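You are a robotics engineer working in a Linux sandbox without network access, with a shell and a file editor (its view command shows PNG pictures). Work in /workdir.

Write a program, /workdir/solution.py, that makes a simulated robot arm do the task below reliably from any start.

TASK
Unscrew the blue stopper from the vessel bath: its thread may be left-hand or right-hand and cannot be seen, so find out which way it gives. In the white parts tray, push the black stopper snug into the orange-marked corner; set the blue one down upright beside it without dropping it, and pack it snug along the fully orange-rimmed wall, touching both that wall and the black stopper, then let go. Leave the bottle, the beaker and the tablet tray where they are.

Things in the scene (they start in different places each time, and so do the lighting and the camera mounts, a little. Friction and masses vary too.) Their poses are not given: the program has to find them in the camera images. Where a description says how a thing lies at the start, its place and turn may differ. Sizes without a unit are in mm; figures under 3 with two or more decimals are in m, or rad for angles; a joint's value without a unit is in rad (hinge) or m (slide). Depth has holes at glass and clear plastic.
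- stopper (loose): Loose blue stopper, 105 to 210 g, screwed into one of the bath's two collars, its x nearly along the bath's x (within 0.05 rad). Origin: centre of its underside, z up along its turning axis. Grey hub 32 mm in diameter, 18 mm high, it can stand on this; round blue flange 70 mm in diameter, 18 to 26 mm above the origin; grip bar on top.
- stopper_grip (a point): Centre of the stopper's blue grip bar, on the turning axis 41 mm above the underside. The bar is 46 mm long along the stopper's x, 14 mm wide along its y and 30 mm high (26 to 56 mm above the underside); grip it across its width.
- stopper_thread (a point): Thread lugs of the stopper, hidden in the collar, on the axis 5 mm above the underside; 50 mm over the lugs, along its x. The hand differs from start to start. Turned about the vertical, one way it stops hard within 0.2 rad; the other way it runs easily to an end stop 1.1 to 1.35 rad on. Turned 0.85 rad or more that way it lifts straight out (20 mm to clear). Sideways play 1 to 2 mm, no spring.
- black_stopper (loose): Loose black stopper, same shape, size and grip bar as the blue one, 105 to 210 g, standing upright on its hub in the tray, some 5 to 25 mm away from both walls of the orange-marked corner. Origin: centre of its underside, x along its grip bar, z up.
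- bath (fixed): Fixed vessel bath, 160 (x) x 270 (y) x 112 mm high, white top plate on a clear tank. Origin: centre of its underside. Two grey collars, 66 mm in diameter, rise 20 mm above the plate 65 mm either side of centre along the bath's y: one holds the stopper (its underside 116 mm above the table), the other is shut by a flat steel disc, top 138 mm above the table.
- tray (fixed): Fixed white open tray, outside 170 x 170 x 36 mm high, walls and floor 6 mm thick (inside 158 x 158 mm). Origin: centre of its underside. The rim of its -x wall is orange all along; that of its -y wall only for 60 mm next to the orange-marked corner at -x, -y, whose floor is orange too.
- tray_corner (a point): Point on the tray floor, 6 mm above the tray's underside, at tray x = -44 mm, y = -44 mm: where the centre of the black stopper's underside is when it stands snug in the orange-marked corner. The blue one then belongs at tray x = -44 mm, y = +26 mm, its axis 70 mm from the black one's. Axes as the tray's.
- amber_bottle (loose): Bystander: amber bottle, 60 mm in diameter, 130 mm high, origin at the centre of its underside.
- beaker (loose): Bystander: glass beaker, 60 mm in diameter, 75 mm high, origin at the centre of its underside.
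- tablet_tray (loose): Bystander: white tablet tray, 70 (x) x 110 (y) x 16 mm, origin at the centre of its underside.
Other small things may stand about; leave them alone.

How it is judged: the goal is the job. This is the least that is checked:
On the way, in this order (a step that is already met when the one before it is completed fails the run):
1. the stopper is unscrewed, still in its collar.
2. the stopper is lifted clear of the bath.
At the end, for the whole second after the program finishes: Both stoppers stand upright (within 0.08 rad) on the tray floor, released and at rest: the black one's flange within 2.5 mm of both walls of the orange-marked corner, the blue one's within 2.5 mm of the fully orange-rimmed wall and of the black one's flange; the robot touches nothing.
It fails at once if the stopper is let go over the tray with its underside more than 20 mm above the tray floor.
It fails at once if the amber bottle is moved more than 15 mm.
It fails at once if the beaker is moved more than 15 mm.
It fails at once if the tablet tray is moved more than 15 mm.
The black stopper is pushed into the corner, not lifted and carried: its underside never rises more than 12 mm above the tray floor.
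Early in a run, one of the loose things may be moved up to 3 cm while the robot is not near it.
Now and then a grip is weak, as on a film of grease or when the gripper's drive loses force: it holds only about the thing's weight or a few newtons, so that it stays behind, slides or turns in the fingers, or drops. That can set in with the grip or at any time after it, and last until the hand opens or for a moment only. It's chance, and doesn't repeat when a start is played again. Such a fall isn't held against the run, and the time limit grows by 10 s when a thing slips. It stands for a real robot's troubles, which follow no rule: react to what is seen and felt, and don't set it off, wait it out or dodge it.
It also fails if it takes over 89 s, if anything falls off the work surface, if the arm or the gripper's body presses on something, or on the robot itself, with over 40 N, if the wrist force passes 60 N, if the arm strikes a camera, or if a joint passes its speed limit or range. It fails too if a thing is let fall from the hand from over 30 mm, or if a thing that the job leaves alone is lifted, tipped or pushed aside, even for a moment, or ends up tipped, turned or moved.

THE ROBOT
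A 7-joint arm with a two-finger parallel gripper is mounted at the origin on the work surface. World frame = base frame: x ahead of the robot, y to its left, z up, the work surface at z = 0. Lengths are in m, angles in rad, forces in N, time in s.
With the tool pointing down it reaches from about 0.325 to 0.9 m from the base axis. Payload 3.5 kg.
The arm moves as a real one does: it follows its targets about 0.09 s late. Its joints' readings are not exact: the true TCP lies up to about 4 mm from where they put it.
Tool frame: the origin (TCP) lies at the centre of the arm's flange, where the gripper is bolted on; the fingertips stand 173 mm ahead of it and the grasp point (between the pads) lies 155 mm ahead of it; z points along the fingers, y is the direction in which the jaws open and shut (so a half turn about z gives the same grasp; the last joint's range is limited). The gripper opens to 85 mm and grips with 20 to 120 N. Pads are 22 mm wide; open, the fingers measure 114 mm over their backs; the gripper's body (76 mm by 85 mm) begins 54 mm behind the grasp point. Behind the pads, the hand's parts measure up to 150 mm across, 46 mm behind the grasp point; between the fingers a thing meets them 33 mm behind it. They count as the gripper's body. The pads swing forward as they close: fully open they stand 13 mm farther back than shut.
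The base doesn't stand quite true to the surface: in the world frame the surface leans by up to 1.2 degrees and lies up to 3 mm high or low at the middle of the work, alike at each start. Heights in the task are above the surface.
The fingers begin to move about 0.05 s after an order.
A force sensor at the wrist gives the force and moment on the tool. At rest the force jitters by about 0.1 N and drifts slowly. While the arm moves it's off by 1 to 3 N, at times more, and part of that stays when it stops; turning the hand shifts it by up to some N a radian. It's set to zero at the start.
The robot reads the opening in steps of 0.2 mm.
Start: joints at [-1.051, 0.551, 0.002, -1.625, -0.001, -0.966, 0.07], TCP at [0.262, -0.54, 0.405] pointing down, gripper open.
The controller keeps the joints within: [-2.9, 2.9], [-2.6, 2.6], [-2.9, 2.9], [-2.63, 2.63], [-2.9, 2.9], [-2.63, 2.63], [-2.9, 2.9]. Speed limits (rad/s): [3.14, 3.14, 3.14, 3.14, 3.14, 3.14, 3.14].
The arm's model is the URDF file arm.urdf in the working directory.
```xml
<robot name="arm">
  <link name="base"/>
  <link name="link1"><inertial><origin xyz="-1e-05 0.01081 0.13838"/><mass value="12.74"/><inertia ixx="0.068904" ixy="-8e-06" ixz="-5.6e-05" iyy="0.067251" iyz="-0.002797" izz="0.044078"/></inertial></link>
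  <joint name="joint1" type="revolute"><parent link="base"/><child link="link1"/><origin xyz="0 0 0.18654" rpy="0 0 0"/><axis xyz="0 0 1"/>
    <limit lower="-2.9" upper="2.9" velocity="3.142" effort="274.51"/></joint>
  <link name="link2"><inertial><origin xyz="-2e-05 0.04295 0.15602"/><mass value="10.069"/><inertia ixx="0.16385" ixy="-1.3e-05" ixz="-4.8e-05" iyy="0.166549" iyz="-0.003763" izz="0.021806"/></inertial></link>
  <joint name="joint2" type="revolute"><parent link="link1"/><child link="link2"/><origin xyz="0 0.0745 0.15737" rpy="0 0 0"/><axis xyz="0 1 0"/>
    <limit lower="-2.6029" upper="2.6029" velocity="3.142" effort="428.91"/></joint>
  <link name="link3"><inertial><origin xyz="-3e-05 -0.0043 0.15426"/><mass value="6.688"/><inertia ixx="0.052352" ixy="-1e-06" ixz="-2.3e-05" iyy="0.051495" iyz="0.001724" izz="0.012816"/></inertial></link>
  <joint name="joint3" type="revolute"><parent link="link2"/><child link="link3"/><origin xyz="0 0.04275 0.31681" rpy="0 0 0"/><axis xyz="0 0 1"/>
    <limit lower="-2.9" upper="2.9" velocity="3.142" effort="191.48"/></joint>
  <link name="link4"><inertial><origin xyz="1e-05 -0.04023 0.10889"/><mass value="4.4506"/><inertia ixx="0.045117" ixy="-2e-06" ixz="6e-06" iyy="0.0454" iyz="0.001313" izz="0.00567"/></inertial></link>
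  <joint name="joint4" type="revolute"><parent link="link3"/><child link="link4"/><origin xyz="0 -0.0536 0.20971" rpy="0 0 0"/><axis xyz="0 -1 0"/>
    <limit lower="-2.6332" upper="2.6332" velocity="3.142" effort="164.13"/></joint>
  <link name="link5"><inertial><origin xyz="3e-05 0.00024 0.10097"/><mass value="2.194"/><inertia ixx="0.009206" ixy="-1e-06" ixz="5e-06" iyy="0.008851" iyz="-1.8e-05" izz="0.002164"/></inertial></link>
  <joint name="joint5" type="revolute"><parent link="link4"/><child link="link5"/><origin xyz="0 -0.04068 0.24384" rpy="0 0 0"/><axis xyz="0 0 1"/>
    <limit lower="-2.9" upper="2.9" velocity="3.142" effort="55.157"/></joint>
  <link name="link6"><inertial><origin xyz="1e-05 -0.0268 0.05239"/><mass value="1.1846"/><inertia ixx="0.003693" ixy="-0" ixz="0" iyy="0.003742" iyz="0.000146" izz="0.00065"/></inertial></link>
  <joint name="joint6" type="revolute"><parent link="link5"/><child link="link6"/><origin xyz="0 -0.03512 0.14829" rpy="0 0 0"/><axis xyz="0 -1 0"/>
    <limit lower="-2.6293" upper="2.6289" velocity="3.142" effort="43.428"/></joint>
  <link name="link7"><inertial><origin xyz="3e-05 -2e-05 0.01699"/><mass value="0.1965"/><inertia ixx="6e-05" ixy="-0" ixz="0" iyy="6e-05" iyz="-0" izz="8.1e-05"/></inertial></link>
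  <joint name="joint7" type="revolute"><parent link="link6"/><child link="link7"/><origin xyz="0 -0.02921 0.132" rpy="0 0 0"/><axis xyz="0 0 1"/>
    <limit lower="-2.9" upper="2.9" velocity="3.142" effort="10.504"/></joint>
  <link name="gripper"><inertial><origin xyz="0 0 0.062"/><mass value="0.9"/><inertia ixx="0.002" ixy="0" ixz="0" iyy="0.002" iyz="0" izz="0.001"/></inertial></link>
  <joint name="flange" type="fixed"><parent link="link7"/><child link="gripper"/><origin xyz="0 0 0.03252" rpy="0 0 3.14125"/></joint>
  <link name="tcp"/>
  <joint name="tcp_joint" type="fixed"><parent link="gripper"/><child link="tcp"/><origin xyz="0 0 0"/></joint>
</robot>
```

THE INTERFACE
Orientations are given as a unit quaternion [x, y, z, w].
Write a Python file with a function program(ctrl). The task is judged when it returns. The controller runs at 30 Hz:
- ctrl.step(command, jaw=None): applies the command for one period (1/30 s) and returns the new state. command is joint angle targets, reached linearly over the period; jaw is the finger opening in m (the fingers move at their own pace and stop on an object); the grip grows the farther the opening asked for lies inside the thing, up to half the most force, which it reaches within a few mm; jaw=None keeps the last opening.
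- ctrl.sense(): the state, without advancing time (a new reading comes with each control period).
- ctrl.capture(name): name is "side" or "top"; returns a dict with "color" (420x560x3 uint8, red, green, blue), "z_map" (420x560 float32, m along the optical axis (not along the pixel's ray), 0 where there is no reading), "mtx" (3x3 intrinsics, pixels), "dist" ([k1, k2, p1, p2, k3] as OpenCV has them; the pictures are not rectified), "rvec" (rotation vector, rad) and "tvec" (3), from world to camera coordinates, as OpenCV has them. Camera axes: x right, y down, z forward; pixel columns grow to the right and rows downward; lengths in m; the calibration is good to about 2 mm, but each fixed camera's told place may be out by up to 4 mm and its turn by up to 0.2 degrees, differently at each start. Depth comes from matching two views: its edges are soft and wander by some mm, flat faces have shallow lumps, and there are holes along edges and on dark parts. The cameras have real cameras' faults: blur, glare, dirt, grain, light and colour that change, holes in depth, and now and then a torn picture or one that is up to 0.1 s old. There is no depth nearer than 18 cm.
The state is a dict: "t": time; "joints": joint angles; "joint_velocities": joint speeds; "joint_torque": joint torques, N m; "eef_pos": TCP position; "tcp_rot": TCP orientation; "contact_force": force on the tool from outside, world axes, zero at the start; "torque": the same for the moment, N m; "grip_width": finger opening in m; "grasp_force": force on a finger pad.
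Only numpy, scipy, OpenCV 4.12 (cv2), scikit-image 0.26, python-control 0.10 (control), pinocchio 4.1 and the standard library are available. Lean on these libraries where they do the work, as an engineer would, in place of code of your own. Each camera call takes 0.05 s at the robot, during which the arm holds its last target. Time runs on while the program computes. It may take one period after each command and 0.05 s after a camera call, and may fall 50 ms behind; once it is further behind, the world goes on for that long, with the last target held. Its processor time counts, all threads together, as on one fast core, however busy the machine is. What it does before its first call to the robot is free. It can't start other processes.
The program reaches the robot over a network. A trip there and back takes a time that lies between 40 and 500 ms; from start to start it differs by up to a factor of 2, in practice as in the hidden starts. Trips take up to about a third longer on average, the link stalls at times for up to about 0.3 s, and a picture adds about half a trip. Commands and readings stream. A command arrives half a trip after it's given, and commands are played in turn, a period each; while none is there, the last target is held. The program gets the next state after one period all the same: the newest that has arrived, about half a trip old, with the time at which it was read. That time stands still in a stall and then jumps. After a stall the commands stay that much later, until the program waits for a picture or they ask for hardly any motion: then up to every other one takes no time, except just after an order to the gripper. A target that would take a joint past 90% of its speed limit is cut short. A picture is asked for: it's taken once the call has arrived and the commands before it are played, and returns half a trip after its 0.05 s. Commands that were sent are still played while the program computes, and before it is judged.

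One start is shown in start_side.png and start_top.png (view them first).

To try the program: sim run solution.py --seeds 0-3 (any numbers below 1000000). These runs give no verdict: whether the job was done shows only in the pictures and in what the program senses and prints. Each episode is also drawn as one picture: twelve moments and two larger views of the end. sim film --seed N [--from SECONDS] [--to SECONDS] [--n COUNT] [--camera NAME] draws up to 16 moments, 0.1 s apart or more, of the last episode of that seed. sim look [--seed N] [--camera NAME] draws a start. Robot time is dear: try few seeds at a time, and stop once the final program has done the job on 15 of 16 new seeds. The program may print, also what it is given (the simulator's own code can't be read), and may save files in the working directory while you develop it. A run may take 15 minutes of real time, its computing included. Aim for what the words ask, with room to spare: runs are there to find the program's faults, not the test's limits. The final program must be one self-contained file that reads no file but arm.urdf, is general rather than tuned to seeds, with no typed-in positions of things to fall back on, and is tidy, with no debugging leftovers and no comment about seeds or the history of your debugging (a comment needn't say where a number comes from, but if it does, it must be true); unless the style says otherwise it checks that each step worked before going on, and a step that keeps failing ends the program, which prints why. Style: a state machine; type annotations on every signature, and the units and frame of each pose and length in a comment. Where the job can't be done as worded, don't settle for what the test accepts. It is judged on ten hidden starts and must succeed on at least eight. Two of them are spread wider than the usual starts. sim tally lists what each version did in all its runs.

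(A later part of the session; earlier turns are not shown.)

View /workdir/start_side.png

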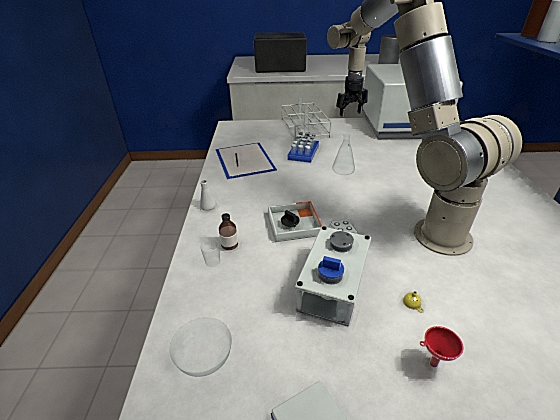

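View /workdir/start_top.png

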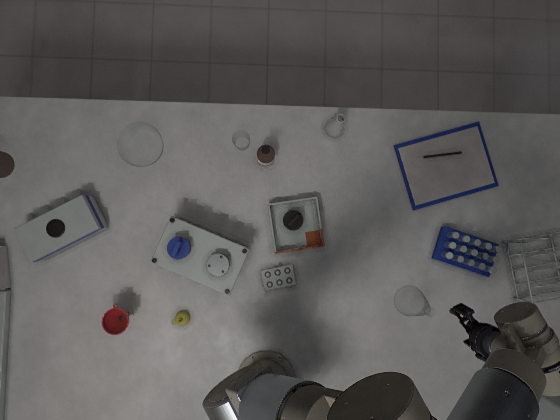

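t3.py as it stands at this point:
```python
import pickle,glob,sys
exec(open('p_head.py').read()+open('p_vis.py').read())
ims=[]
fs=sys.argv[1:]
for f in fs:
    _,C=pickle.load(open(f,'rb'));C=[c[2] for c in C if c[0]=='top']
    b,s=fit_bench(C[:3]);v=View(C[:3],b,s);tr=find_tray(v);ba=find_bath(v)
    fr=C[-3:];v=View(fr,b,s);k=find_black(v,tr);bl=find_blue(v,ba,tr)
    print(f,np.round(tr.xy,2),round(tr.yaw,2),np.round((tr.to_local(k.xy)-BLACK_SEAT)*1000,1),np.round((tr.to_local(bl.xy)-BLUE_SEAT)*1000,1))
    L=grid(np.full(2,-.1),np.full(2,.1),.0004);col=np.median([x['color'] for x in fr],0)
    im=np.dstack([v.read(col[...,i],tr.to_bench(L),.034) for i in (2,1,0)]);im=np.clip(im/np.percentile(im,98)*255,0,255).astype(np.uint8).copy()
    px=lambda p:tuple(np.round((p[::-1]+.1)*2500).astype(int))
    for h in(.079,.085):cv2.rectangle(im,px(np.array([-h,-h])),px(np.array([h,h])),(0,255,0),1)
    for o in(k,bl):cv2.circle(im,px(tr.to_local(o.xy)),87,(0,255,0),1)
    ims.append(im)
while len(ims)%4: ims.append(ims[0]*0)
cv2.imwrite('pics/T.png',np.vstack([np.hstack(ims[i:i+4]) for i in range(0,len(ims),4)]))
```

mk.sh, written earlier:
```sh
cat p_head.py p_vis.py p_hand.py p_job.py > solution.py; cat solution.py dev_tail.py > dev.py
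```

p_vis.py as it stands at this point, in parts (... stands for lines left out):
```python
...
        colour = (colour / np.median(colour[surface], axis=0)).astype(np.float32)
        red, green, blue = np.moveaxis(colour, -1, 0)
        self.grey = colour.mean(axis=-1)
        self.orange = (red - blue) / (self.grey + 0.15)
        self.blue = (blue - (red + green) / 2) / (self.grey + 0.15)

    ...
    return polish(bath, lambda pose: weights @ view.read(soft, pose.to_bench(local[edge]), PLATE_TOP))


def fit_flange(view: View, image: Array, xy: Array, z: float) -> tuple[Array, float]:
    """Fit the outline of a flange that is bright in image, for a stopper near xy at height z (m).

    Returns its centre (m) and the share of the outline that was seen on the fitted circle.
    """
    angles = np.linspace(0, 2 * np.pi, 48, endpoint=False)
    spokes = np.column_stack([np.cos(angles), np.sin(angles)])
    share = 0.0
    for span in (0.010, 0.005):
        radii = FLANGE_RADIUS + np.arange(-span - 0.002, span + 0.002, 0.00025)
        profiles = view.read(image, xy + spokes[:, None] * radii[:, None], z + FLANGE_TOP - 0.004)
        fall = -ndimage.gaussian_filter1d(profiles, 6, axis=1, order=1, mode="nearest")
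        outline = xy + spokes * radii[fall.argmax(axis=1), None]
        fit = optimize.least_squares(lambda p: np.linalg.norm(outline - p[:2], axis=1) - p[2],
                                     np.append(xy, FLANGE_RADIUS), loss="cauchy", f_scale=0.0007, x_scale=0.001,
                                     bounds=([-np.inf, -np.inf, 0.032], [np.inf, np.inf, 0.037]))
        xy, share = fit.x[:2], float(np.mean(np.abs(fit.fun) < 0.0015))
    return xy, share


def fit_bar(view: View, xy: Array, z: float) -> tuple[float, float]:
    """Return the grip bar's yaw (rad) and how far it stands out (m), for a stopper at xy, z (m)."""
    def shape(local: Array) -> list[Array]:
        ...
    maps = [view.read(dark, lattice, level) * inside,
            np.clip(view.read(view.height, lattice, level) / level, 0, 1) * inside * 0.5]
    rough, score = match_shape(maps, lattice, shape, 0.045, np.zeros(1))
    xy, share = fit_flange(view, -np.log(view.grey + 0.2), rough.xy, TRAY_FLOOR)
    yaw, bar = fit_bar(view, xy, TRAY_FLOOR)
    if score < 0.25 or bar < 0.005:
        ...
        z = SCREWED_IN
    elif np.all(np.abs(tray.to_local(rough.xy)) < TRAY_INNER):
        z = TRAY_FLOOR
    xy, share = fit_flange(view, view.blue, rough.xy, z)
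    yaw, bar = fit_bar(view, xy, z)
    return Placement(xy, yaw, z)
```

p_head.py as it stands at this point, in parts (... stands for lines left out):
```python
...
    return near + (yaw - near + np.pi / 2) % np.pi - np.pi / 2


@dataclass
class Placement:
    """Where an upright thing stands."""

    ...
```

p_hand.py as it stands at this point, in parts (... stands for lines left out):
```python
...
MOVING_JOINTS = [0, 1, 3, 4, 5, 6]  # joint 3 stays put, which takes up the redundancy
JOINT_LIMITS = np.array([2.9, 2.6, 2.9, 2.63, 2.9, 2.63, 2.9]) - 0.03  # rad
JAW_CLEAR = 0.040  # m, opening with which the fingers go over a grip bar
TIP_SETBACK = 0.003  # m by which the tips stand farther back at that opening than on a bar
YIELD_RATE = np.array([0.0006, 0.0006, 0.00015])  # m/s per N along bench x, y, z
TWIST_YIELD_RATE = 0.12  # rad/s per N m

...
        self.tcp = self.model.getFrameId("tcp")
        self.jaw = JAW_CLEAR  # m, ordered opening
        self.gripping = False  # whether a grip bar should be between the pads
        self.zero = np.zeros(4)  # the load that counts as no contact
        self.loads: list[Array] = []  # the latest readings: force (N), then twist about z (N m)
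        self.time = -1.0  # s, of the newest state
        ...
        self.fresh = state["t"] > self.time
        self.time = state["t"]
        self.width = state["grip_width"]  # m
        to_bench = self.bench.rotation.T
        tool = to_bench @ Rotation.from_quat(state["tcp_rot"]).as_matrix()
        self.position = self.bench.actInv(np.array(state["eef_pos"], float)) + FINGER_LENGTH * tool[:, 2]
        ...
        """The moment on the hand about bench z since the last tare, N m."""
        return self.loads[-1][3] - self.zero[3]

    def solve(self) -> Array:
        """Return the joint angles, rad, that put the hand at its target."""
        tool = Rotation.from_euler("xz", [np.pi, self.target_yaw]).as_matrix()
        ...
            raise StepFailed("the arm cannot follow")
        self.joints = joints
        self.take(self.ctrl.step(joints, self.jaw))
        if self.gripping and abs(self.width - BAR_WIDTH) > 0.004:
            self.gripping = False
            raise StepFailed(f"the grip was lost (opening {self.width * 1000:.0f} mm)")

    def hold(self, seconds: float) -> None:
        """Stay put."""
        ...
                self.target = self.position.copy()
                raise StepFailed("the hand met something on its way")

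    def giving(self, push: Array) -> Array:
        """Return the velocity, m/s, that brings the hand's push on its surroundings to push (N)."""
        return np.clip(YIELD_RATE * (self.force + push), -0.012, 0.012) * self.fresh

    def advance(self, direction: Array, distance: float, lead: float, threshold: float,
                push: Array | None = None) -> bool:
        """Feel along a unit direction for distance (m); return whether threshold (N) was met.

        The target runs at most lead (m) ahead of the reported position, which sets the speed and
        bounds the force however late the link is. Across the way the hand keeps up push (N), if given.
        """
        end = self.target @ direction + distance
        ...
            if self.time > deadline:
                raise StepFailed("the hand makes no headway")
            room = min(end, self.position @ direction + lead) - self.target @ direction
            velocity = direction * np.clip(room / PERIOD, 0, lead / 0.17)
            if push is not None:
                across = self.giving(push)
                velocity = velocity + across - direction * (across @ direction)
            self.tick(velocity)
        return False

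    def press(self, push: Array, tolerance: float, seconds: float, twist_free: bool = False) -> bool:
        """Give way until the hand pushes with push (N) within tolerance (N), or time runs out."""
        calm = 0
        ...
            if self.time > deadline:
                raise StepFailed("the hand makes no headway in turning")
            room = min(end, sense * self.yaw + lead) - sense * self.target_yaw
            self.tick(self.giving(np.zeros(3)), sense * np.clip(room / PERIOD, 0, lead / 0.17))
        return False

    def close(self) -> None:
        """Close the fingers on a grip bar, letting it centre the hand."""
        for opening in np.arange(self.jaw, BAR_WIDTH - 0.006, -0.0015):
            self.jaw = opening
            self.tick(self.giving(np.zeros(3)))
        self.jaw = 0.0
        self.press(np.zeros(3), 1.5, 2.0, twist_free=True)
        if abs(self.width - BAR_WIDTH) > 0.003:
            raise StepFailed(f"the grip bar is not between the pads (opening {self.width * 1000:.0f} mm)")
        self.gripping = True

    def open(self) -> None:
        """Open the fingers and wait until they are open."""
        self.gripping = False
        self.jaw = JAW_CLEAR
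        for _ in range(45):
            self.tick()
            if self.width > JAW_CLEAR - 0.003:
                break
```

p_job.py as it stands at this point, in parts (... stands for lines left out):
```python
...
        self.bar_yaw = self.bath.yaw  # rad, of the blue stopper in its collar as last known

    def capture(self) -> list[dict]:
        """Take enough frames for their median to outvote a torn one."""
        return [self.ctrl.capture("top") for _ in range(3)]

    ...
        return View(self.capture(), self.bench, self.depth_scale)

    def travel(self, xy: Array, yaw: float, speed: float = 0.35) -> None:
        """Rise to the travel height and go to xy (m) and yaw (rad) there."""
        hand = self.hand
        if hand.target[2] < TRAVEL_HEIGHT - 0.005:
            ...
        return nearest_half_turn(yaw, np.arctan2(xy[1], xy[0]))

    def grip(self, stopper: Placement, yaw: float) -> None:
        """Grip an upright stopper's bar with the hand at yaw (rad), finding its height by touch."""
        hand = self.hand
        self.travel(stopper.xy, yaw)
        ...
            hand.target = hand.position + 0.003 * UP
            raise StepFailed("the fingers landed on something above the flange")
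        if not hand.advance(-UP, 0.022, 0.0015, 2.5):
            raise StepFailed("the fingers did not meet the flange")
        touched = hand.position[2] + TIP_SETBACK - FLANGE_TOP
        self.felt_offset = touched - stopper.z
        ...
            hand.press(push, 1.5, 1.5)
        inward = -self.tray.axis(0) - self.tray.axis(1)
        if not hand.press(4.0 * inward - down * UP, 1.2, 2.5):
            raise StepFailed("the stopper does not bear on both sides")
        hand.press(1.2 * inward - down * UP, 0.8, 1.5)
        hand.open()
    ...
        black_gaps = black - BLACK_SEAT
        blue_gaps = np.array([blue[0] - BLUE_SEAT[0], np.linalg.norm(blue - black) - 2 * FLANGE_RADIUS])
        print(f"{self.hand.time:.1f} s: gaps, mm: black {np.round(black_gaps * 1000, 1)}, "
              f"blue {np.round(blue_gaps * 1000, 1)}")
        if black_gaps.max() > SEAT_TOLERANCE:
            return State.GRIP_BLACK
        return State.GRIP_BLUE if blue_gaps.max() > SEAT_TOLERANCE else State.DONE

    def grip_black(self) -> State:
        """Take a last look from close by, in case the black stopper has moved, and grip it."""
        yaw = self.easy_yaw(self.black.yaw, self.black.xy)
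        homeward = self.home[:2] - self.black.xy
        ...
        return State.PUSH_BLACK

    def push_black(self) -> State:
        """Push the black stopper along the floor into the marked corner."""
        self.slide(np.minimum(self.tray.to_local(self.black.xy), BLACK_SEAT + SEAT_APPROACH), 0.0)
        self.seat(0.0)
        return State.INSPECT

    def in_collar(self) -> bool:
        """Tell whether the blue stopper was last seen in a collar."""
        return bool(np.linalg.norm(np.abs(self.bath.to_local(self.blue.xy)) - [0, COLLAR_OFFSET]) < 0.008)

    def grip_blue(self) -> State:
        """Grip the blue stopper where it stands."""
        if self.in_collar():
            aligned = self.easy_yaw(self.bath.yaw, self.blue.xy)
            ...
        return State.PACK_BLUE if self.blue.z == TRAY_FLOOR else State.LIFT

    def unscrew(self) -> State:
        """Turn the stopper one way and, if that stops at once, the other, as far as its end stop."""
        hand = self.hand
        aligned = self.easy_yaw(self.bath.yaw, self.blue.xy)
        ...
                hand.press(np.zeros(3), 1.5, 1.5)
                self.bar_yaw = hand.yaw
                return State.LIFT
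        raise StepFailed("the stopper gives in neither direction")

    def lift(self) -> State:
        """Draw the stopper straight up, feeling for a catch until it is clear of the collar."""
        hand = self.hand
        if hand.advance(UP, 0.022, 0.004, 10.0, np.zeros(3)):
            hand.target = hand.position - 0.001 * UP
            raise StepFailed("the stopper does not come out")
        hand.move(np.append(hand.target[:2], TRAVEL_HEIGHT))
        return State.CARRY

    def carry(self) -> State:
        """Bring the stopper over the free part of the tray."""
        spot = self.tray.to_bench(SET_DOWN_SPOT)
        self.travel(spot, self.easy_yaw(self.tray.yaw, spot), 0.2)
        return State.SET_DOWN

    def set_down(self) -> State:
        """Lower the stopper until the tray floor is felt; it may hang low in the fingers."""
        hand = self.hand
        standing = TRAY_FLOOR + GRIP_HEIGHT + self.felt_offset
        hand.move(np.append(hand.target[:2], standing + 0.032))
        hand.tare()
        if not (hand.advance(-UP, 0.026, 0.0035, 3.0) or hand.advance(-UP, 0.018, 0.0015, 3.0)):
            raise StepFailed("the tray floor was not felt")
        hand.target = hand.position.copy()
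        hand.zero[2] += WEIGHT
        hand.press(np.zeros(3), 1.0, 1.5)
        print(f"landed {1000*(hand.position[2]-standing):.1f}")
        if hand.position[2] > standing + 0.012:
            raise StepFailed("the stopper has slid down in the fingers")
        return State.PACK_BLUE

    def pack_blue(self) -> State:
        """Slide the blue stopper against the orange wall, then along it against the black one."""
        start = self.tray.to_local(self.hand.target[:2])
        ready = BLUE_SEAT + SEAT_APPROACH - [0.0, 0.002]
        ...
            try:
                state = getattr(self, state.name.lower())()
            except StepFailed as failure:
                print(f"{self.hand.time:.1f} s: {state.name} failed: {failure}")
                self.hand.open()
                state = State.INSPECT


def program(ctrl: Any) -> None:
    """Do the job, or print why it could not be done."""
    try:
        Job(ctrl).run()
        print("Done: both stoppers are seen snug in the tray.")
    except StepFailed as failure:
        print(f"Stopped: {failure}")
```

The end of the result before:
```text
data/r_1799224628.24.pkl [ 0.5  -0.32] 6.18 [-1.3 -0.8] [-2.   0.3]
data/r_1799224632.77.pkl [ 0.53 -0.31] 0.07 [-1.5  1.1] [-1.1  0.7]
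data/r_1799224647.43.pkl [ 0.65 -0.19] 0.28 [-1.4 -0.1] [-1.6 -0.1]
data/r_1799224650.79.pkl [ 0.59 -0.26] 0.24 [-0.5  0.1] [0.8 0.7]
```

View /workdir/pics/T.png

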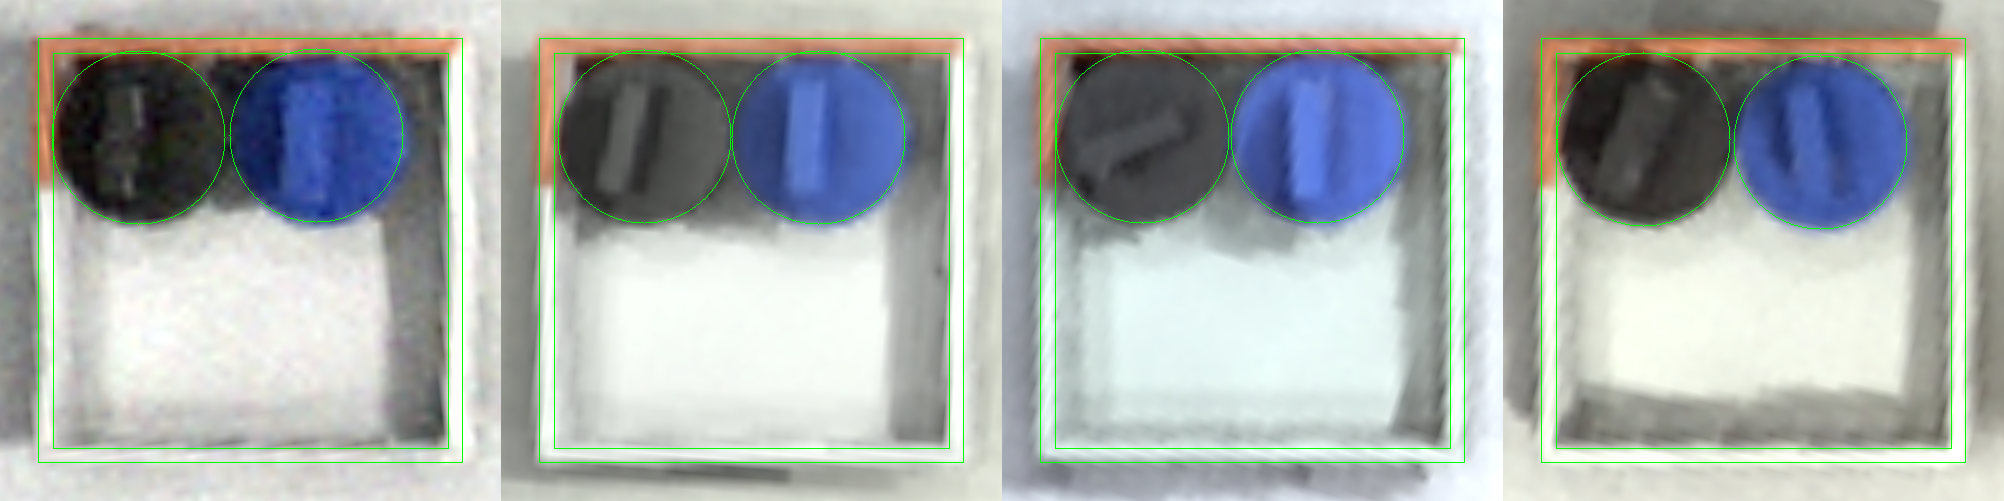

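```bash
cd /workdir; cp p_vis.py p_vis0.py; python3 - <<'E'
s=open('p_vis.py').read()
s=s.replace('-np.log(view.grey + 0.2)','-view.grey').replace('fit_flange(view, view.blue, rough.xy, z)','fit_flange(view, view.blue * (view.grey + 0.15), rough.xy, z)')
s=s.replace("    return xy, share\n","    print(round(fit.x[2]*1000,1),round(share,2),end=' | ')\n    return xy, share\n")
open('p_vis.py','w').write(s)
E
python3 t3.py data/r_*; sed -i 's/-view.grey, rough/-view.grey**1.6, rough/' p_vis.py; python3 t3.py data/r_*
```

```text
35.3 0.71 | 35.1 0.92 | data/r_1799224628.24.pkl [ 0.5  -0.32] 6.18 [-1.1 -0.8] [-0.9  0.4]
36.7 0.71 | 34.6 1.0 | data/r_1799224632.77.pkl [ 0.53 -0.31] 0.07 [-1.5  1. ] [-0.7  0.6]
36.2 0.6 | 34.8 0.98 | data/r_1799224647.43.pkl [ 0.65 -0.19] 0.28 [-2.1 -0.4] [-0.9 -0.3]
35.0 0.75 | 34.7 0.98 | data/r_1799224650.79.pkl [ 0.59 -0.26] 0.24 [-0.4  0.1] [1.1 0.7]
35.8 0.73 | 35.1 0.92 | data/r_1799224628.24.pkl [ 0.5  -0.32] 6.18 [-1.  -1.2] [-0.9  0.4]
36.8 0.65 | 34.6 1.0 | data/r_1799224632.77.pkl [ 0.53 -0.31] 0.07 [-1.3  1. ] [-0.7  0.6]
37.0 0.6 | 34.8 0.98 | data/r_1799224647.43.pkl [ 0.65 -0.19] 0.28 [-3. -1.] [-0.9 -0.3]
35.2 0.75 | 34.7 0.98 | data/r_1799224650.79.pkl [ 0.59 -0.26] 0.24 [-0.4 -0.1] [1.1 0.7]
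```

```bash
cd /workdir; python3 - <<'E'
s=open('p_vis.py').read()
i=s.index('def fit_flange');j=s.index('def fit_bar')
s=s[:i]+'''def fit_flange(view: View, image: Array, xy: Array, z: float, tray: Placement) -> tuple[Array, float]:
    """Fit the outline of a flange that is bright in image, for a stopper near xy at height z (m).

    Returns its centre (m) and the share of the outline that was seen on the fitted circle. The
    outline next to the tray's rim is left out, since a narrow gap there looks like flange.
    """
    angles = np.linspace(0, 2 * np.pi, 64, endpoint=False)
    share = 0.0
    for span in (0.012, 0.005):
        spokes = np.column_stack([np.cos(angles), np.sin(angles)])
        from_centre = np.abs(tray.to_local(xy + FLANGE_RADIUS * spokes)).max(axis=1)
        spokes = spokes[np.abs(from_centre - TRAY_RIM) > 0.007]
        radii = FLANGE_RADIUS + np.arange(-span, span, 0.00025)
        profiles = view.read(image, xy + spokes[:, None] * radii[:, None], z + FLANGE_TOP - 0.004)
        fall = -ndimage.gaussian_filter1d(profiles, 6, axis=1, order=1, mode="nearest")
        outline = xy + spokes * radii[fall.argmax(axis=1), None]
        fit = optimize.least_squares(lambda p: np.linalg.norm(outline - p, axis=1) - SEEN_RADIUS, xy,
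                                     loss="cauchy", f_scale=0.0007, x_scale=0.001)
        xy, share = fit.x, float(np.mean(np.abs(fit.fun) < 0.0015))
    print(round(share,2),end=' | ')
    return xy, share


'''+s[j:]
s=s.replace('-view.grey**1.6, rough.xy, TRAY_FLOOR)','-np.log(view.grey + 0.2), rough.xy, TRAY_FLOOR, tray)').replace('rough.xy, z)','rough.xy, z, tray)')
s=s.replace('''seeing

''','''seeing

SEEN_RADIUS = 0.0346  # m, a flange's radius as the blurred picture shows it

''',1)
open('p_vis.py','w').write(s)
E
python3 t3.py data/r_*
```

```text
0.72 | 0.92 | data/r_1799224628.24.pkl [ 0.5  -0.32] 6.18 [-1.  -0.2] [-0.8  0.5]
0.5 | 1.0 | data/r_1799224632.77.pkl [ 0.53 -0.31] 0.07 [-0.5  2.6] [-0.8  0.7]
0.63 | 1.0 | data/r_1799224647.43.pkl [ 0.65 -0.19] 0.28 [-0.5 -0.3] [-0.8 -0.3]
0.7 | 1.0 | data/r_1799224650.79.pkl [ 0.59 -0.26] 0.24 [-0.5  0.1] [1.2 0.6]
```

```bash
cd /workdir; python3 - <<'E'
s=open('p_vis.py').read()
s=s.replace('-np.log(view.grey + 0.2), rough','-np.log(view.brightest + 0.2), rough')
s=s.replace('''        self.orange =''','''        self.brightest = colour.max(axis=-1)
        self.orange =''')
open('p_vis.py','w').write(s)
E
python3 t3.py data/r_*
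```

```text
0.75 | 0.92 | data/r_1799224628.24.pkl [ 0.5  -0.32] 6.18 [-0.9 -0.2] [-0.8  0.5]
0.5 | 1.0 | data/r_1799224632.77.pkl [ 0.53 -0.31] 0.07 [-0.4  2.4] [-0.8  0.7]
0.67 | 1.0 | data/r_1799224647.43.pkl [ 0.65 -0.19] 0.28 [-0.6 -0.1] [-0.8 -0.3]
0.73 | 1.0 | data/r_1799224650.79.pkl [ 0.59 -0.26] 0.24 [-0.5  0.1] [1.2 0.6]
```

```bash
cd /workdir; python3 - <<'E'
s=open('p_vis.py').read()
i=s.index('def fit_flange');j=s.index('def fit_bar')
s=s[:i]+'''def fit_flange(view: View, image: Array, xy: Array, z: float) -> tuple[Array, float]:
    """Fit the outline of a flange that is bright in image, for a stopper near xy at height z (m).

    Returns its centre (m) and the share of the outline that was seen on the fitted circle.
    """
    angles = np.linspace(0, 2 * np.pi, 64, endpoint=False)
    spokes = np.column_stack([np.cos(angles), np.sin(angles)])
    share = 0.0
    for span in (0.012, 0.005):
        radii = FLANGE_RADIUS + np.arange(-span, span, 0.00025)
        profiles = view.read(image, xy + spokes[:, None] * radii[:, None], z + FLANGE_TOP - 0.004)
        fall = -ndimage.gaussian_filter1d(profiles, 6, axis=1, order=1, mode="nearest")
        outline = xy + spokes * radii[fall.argmax(axis=1), None]
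        fit = optimize.least_squares(lambda p: np.linalg.norm(outline - p, axis=1) - SEEN_RADIUS, xy,
                                     loss="cauchy", f_scale=0.0007, x_scale=0.001)
        xy, share = fit.x, float(np.mean(np.abs(fit.fun) < 0.0015))
    return xy, share


'''+s[j:]
s=s.replace('rough.xy, TRAY_FLOOR, tray)','rough.xy, TRAY_FLOOR)').replace('rough.xy, z, tray)','rough.xy, z)')
open('p_vis.py','w').write(s)

s=open('p_head.py').read()
s=s.replace('''def turn2''','''class GripWeak(StepFailed):
    """The pads press too lightly, or are pried apart, on a stopper that is standing on something."""


def turn2''',1)
s=s.replace('''@dataclass
class Placement''','''def azimuth(point: Array) -> float:
    """Return the direction, rad, in which a bench point lies from the arm's base."""
    return float(np.arctan2(point[1], point[0]))


@dataclass
class Placement''',1)
open('p_head.py','w').write(s)

s=open('p_hand.py').read()
s=s.replace('''        self.zero = np.zeros(4) ''','''        self.aloft = False  # whether the gripped stopper would fall if let go
        self.lowest = -np.inf  # m, height below which the hand does not give way
        self.zero = np.zeros(4) ''')
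s=s.replace('''        to_bench = self.bench''','''        self.pad_force = state["grasp_force"]  # N
        to_bench = self.bench''')
s=s.replace('''        if self.gripping and abs(self.width - BAR_WIDTH) > 0.004:
            self.gripping = False
            raise StepFailed(f"the grip was lost (opening {self.width * 1000:.0f} mm)")
''','''        if self.gripping and self.width < BAR_WIDTH / 2:
            self.gripping = self.aloft = False
            raise StepFailed("the stopper slipped out of the fingers")
        if self.gripping and not self.aloft and not self.firm:
            raise GripWeak(f"the grip is weak ({self.pad_force:.0f} N, opening {self.width * 1000:.0f} mm)")
''')
s=s.replace('''    def solve(''','''    @property
    def firm(self) -> bool:
        """Whether the pads press hard on something as wide as a grip bar."""
        return self.pad_force > FIRM_GRIP and abs(self.width - BAR_WIDTH) < 0.003

    def solve(''')
s=s.replace('''TIP_SETBACK =''','''FIRM_GRIP = 30.0  # N on a pad
TIP_SETBACK =''',1)
s=s.replace('''YIELD_RATE = np''','''SHORTEST_LAG = 0.17  # s from an order to the reading that shows it
YIELD_RATE = np''',1).replace('lead / 0.17','lead / SHORTEST_LAG')
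i=s.index('    def move(');j=s.index('    def advance(')
s=s[:i]+'''    def move(self, goal: Array, yaw: float | None = None, speed: float = 0.4) -> None:
        """Go through free space, in an arc about the base, to goal (m) and yaw (rad) at a mean speed (m/s)."""
        def polar(point: Array, heading: float) -> Array:
            return np.array([np.hypot(*point[:2]), azimuth(point), point[2], heading])

        start = polar(self.target, self.target_yaw)
        way = polar(goal, self.target_yaw if yaw is None else yaw) - start
        length = np.linalg.norm(goal - self.target)
        swing = max(abs(way[1]), abs(way[1] - way[3]))  # rad, of the first or the last joint
        seconds = max(length / speed, 2.3 * np.sqrt(length), swing / 1.2, 0.25)
        unloaded = self.force
        for phase in np.linspace(0, 1, int(seconds / PERIOD) + 1)[1:]:
            radius, bearing, height, heading = start + way * phase**3 * (10 - 15 * phase + 6 * phase**2)
            point = np.array([radius * np.cos(bearing), radius * np.sin(bearing), height])
            self.tick((point - self.target) / PERIOD, (heading - self.target_yaw) / PERIOD)
            if np.linalg.norm(self.force - unloaded) > 25:
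                self.back_off()
                raise StepFailed("the hand met something on its way")

    def back_off(self) -> None:
        """Take the target back to where the hand was last reported, which eases a contact."""
        for _ in range(10):
            way = self.position - self.target
            length = np.linalg.norm(way)
            if length < 0.0005:
                break
            self.tick(way * min(1.0, 0.012 / length) / PERIOD)

    def giving(self, push: Array) -> Array:
        """Return the velocity, m/s, that brings the hand's push on its surroundings to push (N)."""
        velocity = np.clip(YIELD_RATE * (self.force + push), -0.012, 0.012) * self.fresh
        if self.target[2] <= self.lowest:
            velocity[2] = max(velocity[2], 0.0)
        return velocity

'''+s[j:]
s=s.replace('''threshold: float,
                push: Array | None = None) -> bool:''','''threshold: float,
                yielding: bool = False) -> bool:''').replace('Across the way the hand keeps up push (N), if given.','A yielding hand gives way across the direction.')
s=s.replace('''            if push is not None:
                across = self.giving(push)''','''            if yielding:
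                across = self.giving()''')
s=s.replace('''giving(self, push: Array) -> Array:
        """Return the velocity, m/s, that brings the hand's push on its surroundings to push (N)."""''','''giving(self) -> Array:
        """Return the velocity, m/s, with which the hand gives way to the force on it."""''').replace('(self.force + push), -0.012','self.force, -0.012').replace('giving(np.zeros(3))','giving()')
i=s.index('    def press(');j=s.index('    def turn(')
s=s[:i]+'''    def lean(self, lead: Array) -> None:
        """Keep the target lead (m, level) ahead of the reported position for one period.

        The arm then acts as a spring: it creeps on while it is free and pushes steadily when it is not.
        """
        velocity = (self.position + lead - self.target) / PERIOD
        velocity[2] = 0.0
        velocity *= min(1.0, 0.018 / (np.linalg.norm(velocity) + 1e-9))
        self.tick(velocity + self.giving()[2] * UP)

    def bear(self, lead: Array, reach: float) -> bool:
        """Lean by lead (m) until the hand stands still against something; give up after reach (m)."""
        start, deadline = self.position, self.time + 5.0
        direction = lead / np.linalg.norm(lead)
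        track: list[Array] = []
        while np.linalg.norm(self.position - start) < reach and self.time < deadline:
            self.lean(lead)
            if self.fresh:
                track = track + [self.position] if -self.force @ direction > 3.5 else []
            if len(track) >= 9 and np.linalg.norm((track[-1] - track[-7])[:2]) < 0.0002:
                return True
        return False

    def relax(self, tolerance: float) -> None:
        """Give way in all directions until the force is under tolerance (N), for 2 s at most."""
        calm = 0
        for _ in range(round(2.0 / PERIOD)):
            self.tick(self.giving(), TWIST_YIELD_RATE * self.twist * self.fresh)
            calm = calm + self.fresh if np.abs(self.force).max() < tolerance and abs(self.twist) < 0.2 else 0
            if calm >= 4:
                break

'''+s[j:]
i=s.index('    def close(')
s=s[:i]+'''    def close(self) -> None:
        """Close the fingers on a grip bar, letting it centre the hand."""
        for opening in np.arange(self.jaw, BAR_WIDTH - 0.006, -0.002):
            self.jaw = opening
            self.tick(self.giving())
        self.jaw = 0.0
        for _ in range(round(0.7 / PERIOD)):
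            self.tick(self.giving())
            if self.firm:
                break
        self.relax(3.0)
        if not BAR_WIDTH / 2 < self.width < 1.5 * BAR_WIDTH:
            raise StepFailed(f"the grip bar is not between the pads (opening {self.width * 1000:.0f} mm)")
        self.gripping = True

    def open(self) -> None:
        """Open the fingers and wait until they are open."""
        self.gripping = self.aloft = False
        self.lowest = -np.inf
        self.jaw = JAW_CLEAR
        for _ in range(round(1.5 / PERIOD)):
            self.tick()
            if abs(self.width - JAW_CLEAR) < 0.003:
                break


'''
open('p_hand.py','w').write(s)
E
cat > p_job.py <<'E'
# ----------------------------------------------------------------------------- the job

TRAVEL_HEIGHT = 0.21  # m, fingertips above the surface between places
GRIP_HEIGHT = FLANGE_TOP + 0.005  # m, fingertips above a gripped stopper's underside
SET_DOWN_SPOT = np.array([-0.010, 0.031])  # m, tray frame: clear of the walls and the black stopper
SEAT_APPROACH = 0.008  # m from its seat, along tray x and y, at which a stopper starts to feel its way
SEAT_TOLERANCE = 0.0018  # m, largest gap in the picture that counts as snug
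UNSCREWED = 0.95  # rad from the bath's x
WEIGHT = 1.2  # N that the hand leaves to the floor after setting a stopper down
MAX_FAILURES = 4  # of one state


class State(Enum):
    INSPECT = auto()
    GRIP_BLACK = auto()
    PUSH_BLACK = auto()
    GRIP_BLUE = auto()
    UNSCREW = auto()
    LIFT = auto()
    CARRY = auto()
    SET_DOWN = auto()
    PACK_BLUE = auto()
    REGRIP = auto()
    LET_GO = auto()
    DONE = auto()


class Job:
    """The state machine: each state is the method of its name and returns the next state.

    A weak grip on a standing stopper leads to REGRIP and back; any other failure leads through
    LET_GO to INSPECT, which sees what remains to be done.
    """

    def __init__(self, ctrl: Any) -> None:
        self.ctrl = ctrl
        frames = self.capture()
        self.bench, self.depth_scale = fit_bench(frames)
        view = View(frames, self.bench, self.depth_scale)
        self.tray = find_tray(view)
        self.bath = find_bath(view)
        self.black = find_black(view, self.tray)
        self.blue = find_blue(view, self.bath, self.tray)
        self.hand = Hand(ctrl, self.bench)
        self.home = self.hand.target[:2].copy()  # m, where the arm is out of the camera's way
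        self.felt_offset = 0.0  # m, heights as the arm feels them less the true ones
        self.height_doubt = 0.008  # m by which felt_offset may be out
        self.opening_sense = 1.0  # the way about z in which the thread is thought to give
        self.bar_yaw = self.bath.yaw  # rad, of the blue stopper in its collar as last known
        self.interrupted = State.INSPECT  # the state that REGRIP goes back to

    def capture(self) -> list[dict]:
        """Take enough frames for their median to outvote a torn one."""
        return [self.ctrl.capture("top") for _ in range(3)]

    def look_at(self, xy: Array, distance: float) -> View:
        """Stand off from xy (m) by distance (m) towards home, out of the camera's way, and look."""
        homeward = self.home - xy
        post = xy + homeward * min(1.0, distance / np.linalg.norm(homeward))
        self.travel(post, self.hand.target_yaw + azimuth(post) - azimuth(self.hand.target))
        return View(self.capture(), self.bench, self.depth_scale)

    def travel(self, xy: Array, yaw: float, speed: float = 0.4) -> None:
        """Rise to the travel height and go to xy (m) and yaw (rad) there."""
        hand = self.hand
        if hand.target[2] < TRAVEL_HEIGHT - 0.005:
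            hand.move(np.append(hand.target[:2], TRAVEL_HEIGHT))
        hand.move(np.append(xy, TRAVEL_HEIGHT), yaw, speed)

    def grip(self, stopper: Placement, yaw: float) -> None:
        """Grip an upright stopper's bar with the hand at yaw (rad), finding its height by touch."""
        hand = self.hand
        self.travel(stopper.xy, yaw)
        base = stopper.z + self.felt_offset - TIP_SETBACK
        hand.move(np.append(stopper.xy, base + BAR_TOP + self.height_doubt + 0.003))
        hand.tare()
        if hand.advance(-UP, 2 * self.height_doubt + 0.004, 0.0035, 4.0):
            hand.back_off()
            raise StepFailed("the fingers landed on the grip bar")
        hand.move(np.append(stopper.xy, base + FLANGE_TOP + self.height_doubt + 0.002), speed=0.04)
        hand.settle()
        if not hand.advance(-UP, 2 * self.height_doubt + 0.008, 0.0015, 2.5):
            raise StepFailed("the fingers did not meet the flange")
        touched = hand.position[2] + TIP_SETBACK - FLANGE_TOP
        if stopper is self.black:
            self.felt_offset, self.height_doubt = touched - stopper.z, 0.004
        hand.move(np.append(stopper.xy, touched + GRIP_HEIGHT))
        hand.settle()
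        hand.close()

    def slide(self, local: Array) -> None:
        """Slide the gripped stopper over the tray floor to local (m, tray frame), or until it is stopped."""
        hand = self.hand
        way = np.append(self.tray.to_bench(local) - hand.target[:2], 0.0)
        length = np.linalg.norm(way)
        if length > 0.002:
            hand.advance(way / length, length, 0.007, 6.0, yielding=True)

    def seat(self, seat: Array) -> None:
        """Push the gripped stopper along tray -x, then -y, until it bears on both sides, and let go.

        seat (m, tray frame) is about where that should be.
        """
        hand = self.hand
        hand.lowest = hand.target[2] - 0.0003
        here = self.tray.to_local(hand.target[:2])
        ready = np.minimum(here, seat + SEAT_APPROACH)
        if here[1] < seat[1] - SEAT_APPROACH:
            ready[1] = seat[1] + SEAT_APPROACH
            self.slide(np.array([here[0], ready[1]]))
        self.slide(ready)
        inward = -np.array([self.tray.axis(0), self.tray.axis(1)])
        for lead in ([0.003, 0.0], [0.001, 0.003], [0.002, 0.002]):
            if not hand.bear(lead @ inward, SEAT_APPROACH + 0.014):
                raise StepFailed("the stopper does not come to bear")
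        print("seat", np.round(-inward @ hand.force, 1), np.round((self.tray.to_local(hand.position[:2]) - seat) * 1000, 1))
        if np.min(-inward @ hand.force) < 2.0:
            raise StepFailed("the stopper does not bear on both sides")
        for _ in range(round(0.3 / PERIOD)):
            hand.lean([0.0006, 0.0006] @ inward)
        hand.open()

    def inspect(self) -> State:
        """Look at both stoppers and choose what remains to be done."""
        view = self.look_at(self.tray.xy, 0.22)
        self.black = find_black(view, self.tray)
        self.blue = find_blue(view, self.bath, self.tray)
        black, blue = self.tray.to_local(self.black.xy), self.tray.to_local(self.blue.xy)
        black_gaps, blue_gaps = black - BLACK_SEAT, blue - BLUE_SEAT
        print(f"{self.hand.time:.1f} s: from their seats, mm: black {np.round(black_gaps * 1000, 1)}, "
              f"blue {np.round(blue_gaps * 1000, 1)}")
        if np.abs(blue_gaps).max() < SEAT_TOLERANCE and black_gaps[0] < SEAT_TOLERANCE:
            return State.DONE
        return State.GRIP_BLACK if black_gaps.max() > SEAT_TOLERANCE else State.GRIP_BLUE

    def grip_black(self) -> State:
        """Take a last look from close by, in case the black stopper has moved, and grip it."""
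        self.black = find_black(self.look_at(self.black.xy, 0.16), self.tray)
        self.grip(self.black, nearest_half_turn(self.black.yaw, azimuth(self.black.xy)))
        return State.PUSH_BLACK

    def push_black(self) -> State:
        """Push the black stopper along the floor into the marked corner."""
        self.seat(BLACK_SEAT)
        return State.INSPECT

    def in_collar(self) -> bool:
        """Tell whether the blue stopper was last seen in a collar."""
        return bool(np.linalg.norm(np.abs(self.bath.to_local(self.blue.xy)) - [0, COLLAR_OFFSET]) < 0.008)

    def grip_blue(self) -> State:
        """Grip the blue stopper where it stands."""
        if self.in_collar():
            shut = nearest_half_turn(self.bath.yaw, azimuth(self.blue.xy))
            self.grip(self.blue, nearest_half_turn(self.bar_yaw, shut))
            return State.UNSCREW
        self.grip(self.blue, nearest_half_turn(self.blue.yaw, azimuth(self.blue.xy)))
        return State.PACK_BLUE if self.blue.z == TRAY_FLOOR else State.LIFT

    def unscrew(self) -> State:
        """Turn the stopper one way and, if that stops at once, the other, as far as its end stop."""
        hand = self.hand
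        shut = nearest_half_turn(self.bath.yaw, azimuth(self.blue.xy))
        for sense in (self.opening_sense, -self.opening_sense):
            self.opening_sense = sense
            try:
                # Slowly where a stop may come, briskly in between.
                for until, lead in ((0.28, 0.05), (1.02, 0.14), (1.48, 0.06)):
                    if hand.turn(sense, max(until - sense * (hand.target_yaw - shut), 0.0), lead):
                        break
            finally:
                self.bar_yaw = hand.yaw
            if sense * (hand.yaw - shut) > UNSCREWED:
                hand.turn(-sense, sense * (hand.target_yaw - hand.yaw) + 0.08, 0.08)
                hand.relax(4.0)
                self.bar_yaw = hand.yaw
                return State.LIFT
        raise StepFailed("the stopper gives in neither direction")

    def lift(self) -> State:
        """Draw the stopper straight up, feeling for a catch until it is clear of the collar."""
        hand = self.hand
        hand.aloft = True
        if hand.advance(UP, 0.022, 0.0045, 10.0, yielding=True):
            hand.back_off()
            raise StepFailed("the stopper does not come out")
        hand.move(np.append(hand.target[:2], TRAVEL_HEIGHT))
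        hand.settle()
        return State.CARRY

    def carry(self) -> State:
        """Bring the stopper over the free part of the tray."""
        spot = self.tray.to_bench(SET_DOWN_SPOT)
        self.travel(spot, nearest_half_turn(self.tray.yaw, azimuth(spot)), 0.22)
        return State.SET_DOWN

    def set_down(self) -> State:
        """Lower the stopper until the tray floor is felt; it may hang low in the fingers."""
        hand = self.hand
        standing = TRAY_FLOOR + GRIP_HEIGHT + self.felt_offset
        hand.move(np.append(hand.target[:2], standing + 0.030))
        hand.tare()
        if not (hand.advance(-UP, 0.026, 0.0035, 3.0) or hand.advance(-UP, 0.016, 0.0015, 3.0)):
            raise StepFailed("the tray floor was not felt")
        hand.back_off()
        hand.zero[2] += WEIGHT
        hand.relax(2.5)
        hand.aloft = False
        print(f"landed {1000*(hand.position[2]-standing):.1f}")
        if hand.position[2] > standing + 0.012:
            raise StepFailed("the stopper has slid down in the fingers")
        return State.PACK_BLUE

    def pack_blue(self) -> State:
        """Slide the blue stopper against the orange wall, then along it against the black one."""
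        self.seat(BLUE_SEAT)
        return State.INSPECT

    def regrip(self) -> State:
        """Open and close the fingers on the spot."""
        self.hand.gripping = False
        self.hand.back_off()
        self.hand.open()
        self.hand.tare()
        self.hand.close()
        return self.interrupted

    def let_go(self) -> State:
        """Open the fingers, first lowering a held stopper on to whatever is under it."""
        hand = self.hand
        if hand.aloft:
            hand.tare()
            if not hand.advance(-UP, hand.target[2] - FLANGE_TOP, 0.003, 4.0):
                raise StepFailed("there is nothing to set the stopper on")
        hand.gripping = False
        hand.back_off()
        hand.open()
        return State.INSPECT

    def run(self) -> None:
        """Run the states until the job is done or one of them keeps failing."""
        visits = dict.fromkeys(State, 0)
        state = State.GRIP_BLACK
        while state is not State.DONE:
            visits[state] += 1
            if visits[state] > 6:
                raise StepFailed(f"{state.name} has not worked in {visits[state] - 1} tries")
            try:
                state = getattr(self, state.name.lower())()
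            except StepFailed as failure:
                print(f"{self.hand.time:.1f} s: {state.name} failed: {failure}")
                self.interrupted = state
                state = State.REGRIP if isinstance(failure, GripWeak) else State.LET_GO


def program(ctrl: Any) -> None:
    """Do the job, or print why it could not be done."""
    try:
        Job(ctrl).run()
        print("Done: both stoppers are seen snug in the tray.")
    except StepFailed as failure:
        print(f"Stopped: {failure}")
E
python3 t3.py data/r_*; mkdir -p old; mv data/r_* old; sh mk.sh; sim run dev.py --seeds 4-7
```

```text
data/r_1799224628.24.pkl [ 0.5  -0.32] 6.18 [-0.9 -1. ] [-0.7  0.4]
data/r_1799224632.77.pkl [ 0.53 -0.31] 0.07 [-0.4 -0.4] [-0.7  0.7]
data/r_1799224647.43.pkl [ 0.65 -0.19] 0.28 [-0.6 -0.9] [-0.7 -0.3]
data/r_1799224650.79.pkl [ 0.59 -0.26] 0.24 [-0.3  0. ] [1.1 0.6]
seed 4: ran (45.19 s, 1.46 s of it while the program computed)
  peaks (forces smoothed over 0.04 s; joint_speed as a share of its limit): {'wrist_N': 12.3, 'joint_speed': 0.71}
  printed:
    seat [8.6 9. ] [0.7 2.3]
    16.0 s: from their seats, mm: black [-0.1 -0.2], blue [-32.5 400.4]
    landed 0.4
    seat [7.3 8.7] [2.8 0.4]
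    43.1 s: from their seats, mm: black [ 0.1 -0.2], blue [-1.2 -0.5]
    Done: both stoppers are seen snug in the tray.
    grip_black@1.1 push_black@10.5 inspect@14.2 grip_blue@16.8 unscrew@23.6 lift@28.3 carry@30.1 set_down@31.9 pack_blue@37.6 inspect@41.2
    data/r_1799224983.56.pkl offset -2.7
seed 5: ran (44.87 s, 1.27 s of it while the program computed)
  peaks (forces smoothed over 0.04 s; joint_speed as a share of its limit): {'wrist_N': 22.36, 'joint_speed': 0.71}
  printed:
    seat [10.1 14.7] [ 0.2 -0.6]
    16.7 s: from their seats, mm: black [-0.4 -0.1], blue [164.7 189.2]
    landed 0.4
    seat [ 7.9 14.7] [ 0.5 -0.9]
    42.8 s: from their seats, mm: black [-0.4 -0.3], blue [-0.6  0.4]
    Done: both stoppers are seen snug in the tray.
    grip_black@1.2 push_black@11.1 inspect@14.9 grip_blue@17.3 unscrew@23.8 lift@29.4 carry@31.1 set_down@32.7 pack_blue@37.0 inspect@40.8
    data/r_1799224983.26.pkl offset -2.1
seed 6: ran (47.31 s, 1.03 s of it while the program computed)
  peaks (forces smoothed over 0.04 s; joint_speed as a share of its limit): {'wrist_N': 11.05, 'joint_speed': 0.72}
  printed:
    seat [8.1 7.9] [ 0.1 -0.6]
    17.6 s: from their seats, mm: black [-0.2 -0.5], blue [119.8 352.4]
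    25.8 s: UNSCREW failed: the grip is weak (12 N, opening 14 mm)
    27.3 s: UNSCREW failed: the grip is weak (28 N, opening 14 mm)
    landed 0.6
    seat [7.  7.7] [-0.5  2.1]
    45.4 s: from their seats, mm: black [-0.2 -0.7], blue [-0.8 -0.6]
    Done: both stoppers are seen snug in the tray.
    grip_black@0.9 push_black@10.3 inspect@15.8 grip_blue@18.4 unscrew@25.8 regrip@25.8 unscrew@27.2 regrip@27.3 unscrew@28.7 lift@32.0 carry@33.9 set_down@35.5 pack_blue@40.0 inspect@43.5
    data/r_1799224986.16.pkl offset -3.8
seed 7: ran (46.08 s, 1.48 s of it while the program computed)
  peaks (forces smoothed over 0.04 s; joint_speed as a share of its limit): {'wrist_N': 13.52, 'joint_speed': 0.71}
  printed:
    seat [6.7 8.5] [-1.1 -0.1]
    17.1 s: from their seats, mm: black [-1.5 -0.2], blue [-279.4  432.2]
    landed 0.4
    seat [5.6 7.6] [0.7 2.9]
    43.7 s: from their seats, mm: black [-1.4 -0.1], blue [-0.3  0.5]
    Done: both stoppers are seen snug in the tray.
    grip_black@0.8 push_black@10.1 inspect@15.3 grip_blue@17.9 unscrew@25.5 lift@30.1 carry@31.8 set_down@34.2 pack_blue@38.3 inspect@41.7
    data/r_1799224983.36.pkl offset -3.2
seed 4 drawn, picture: /workdir/pics/film_22_4.png
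seed 5 drawn, picture: /workdir/pics/film_22_5.png
seed 6 drawn, picture: /workdir/pics/film_22_6.png
seed 7 drawn, picture: /workdir/pics/film_22_7.png
4 run
```

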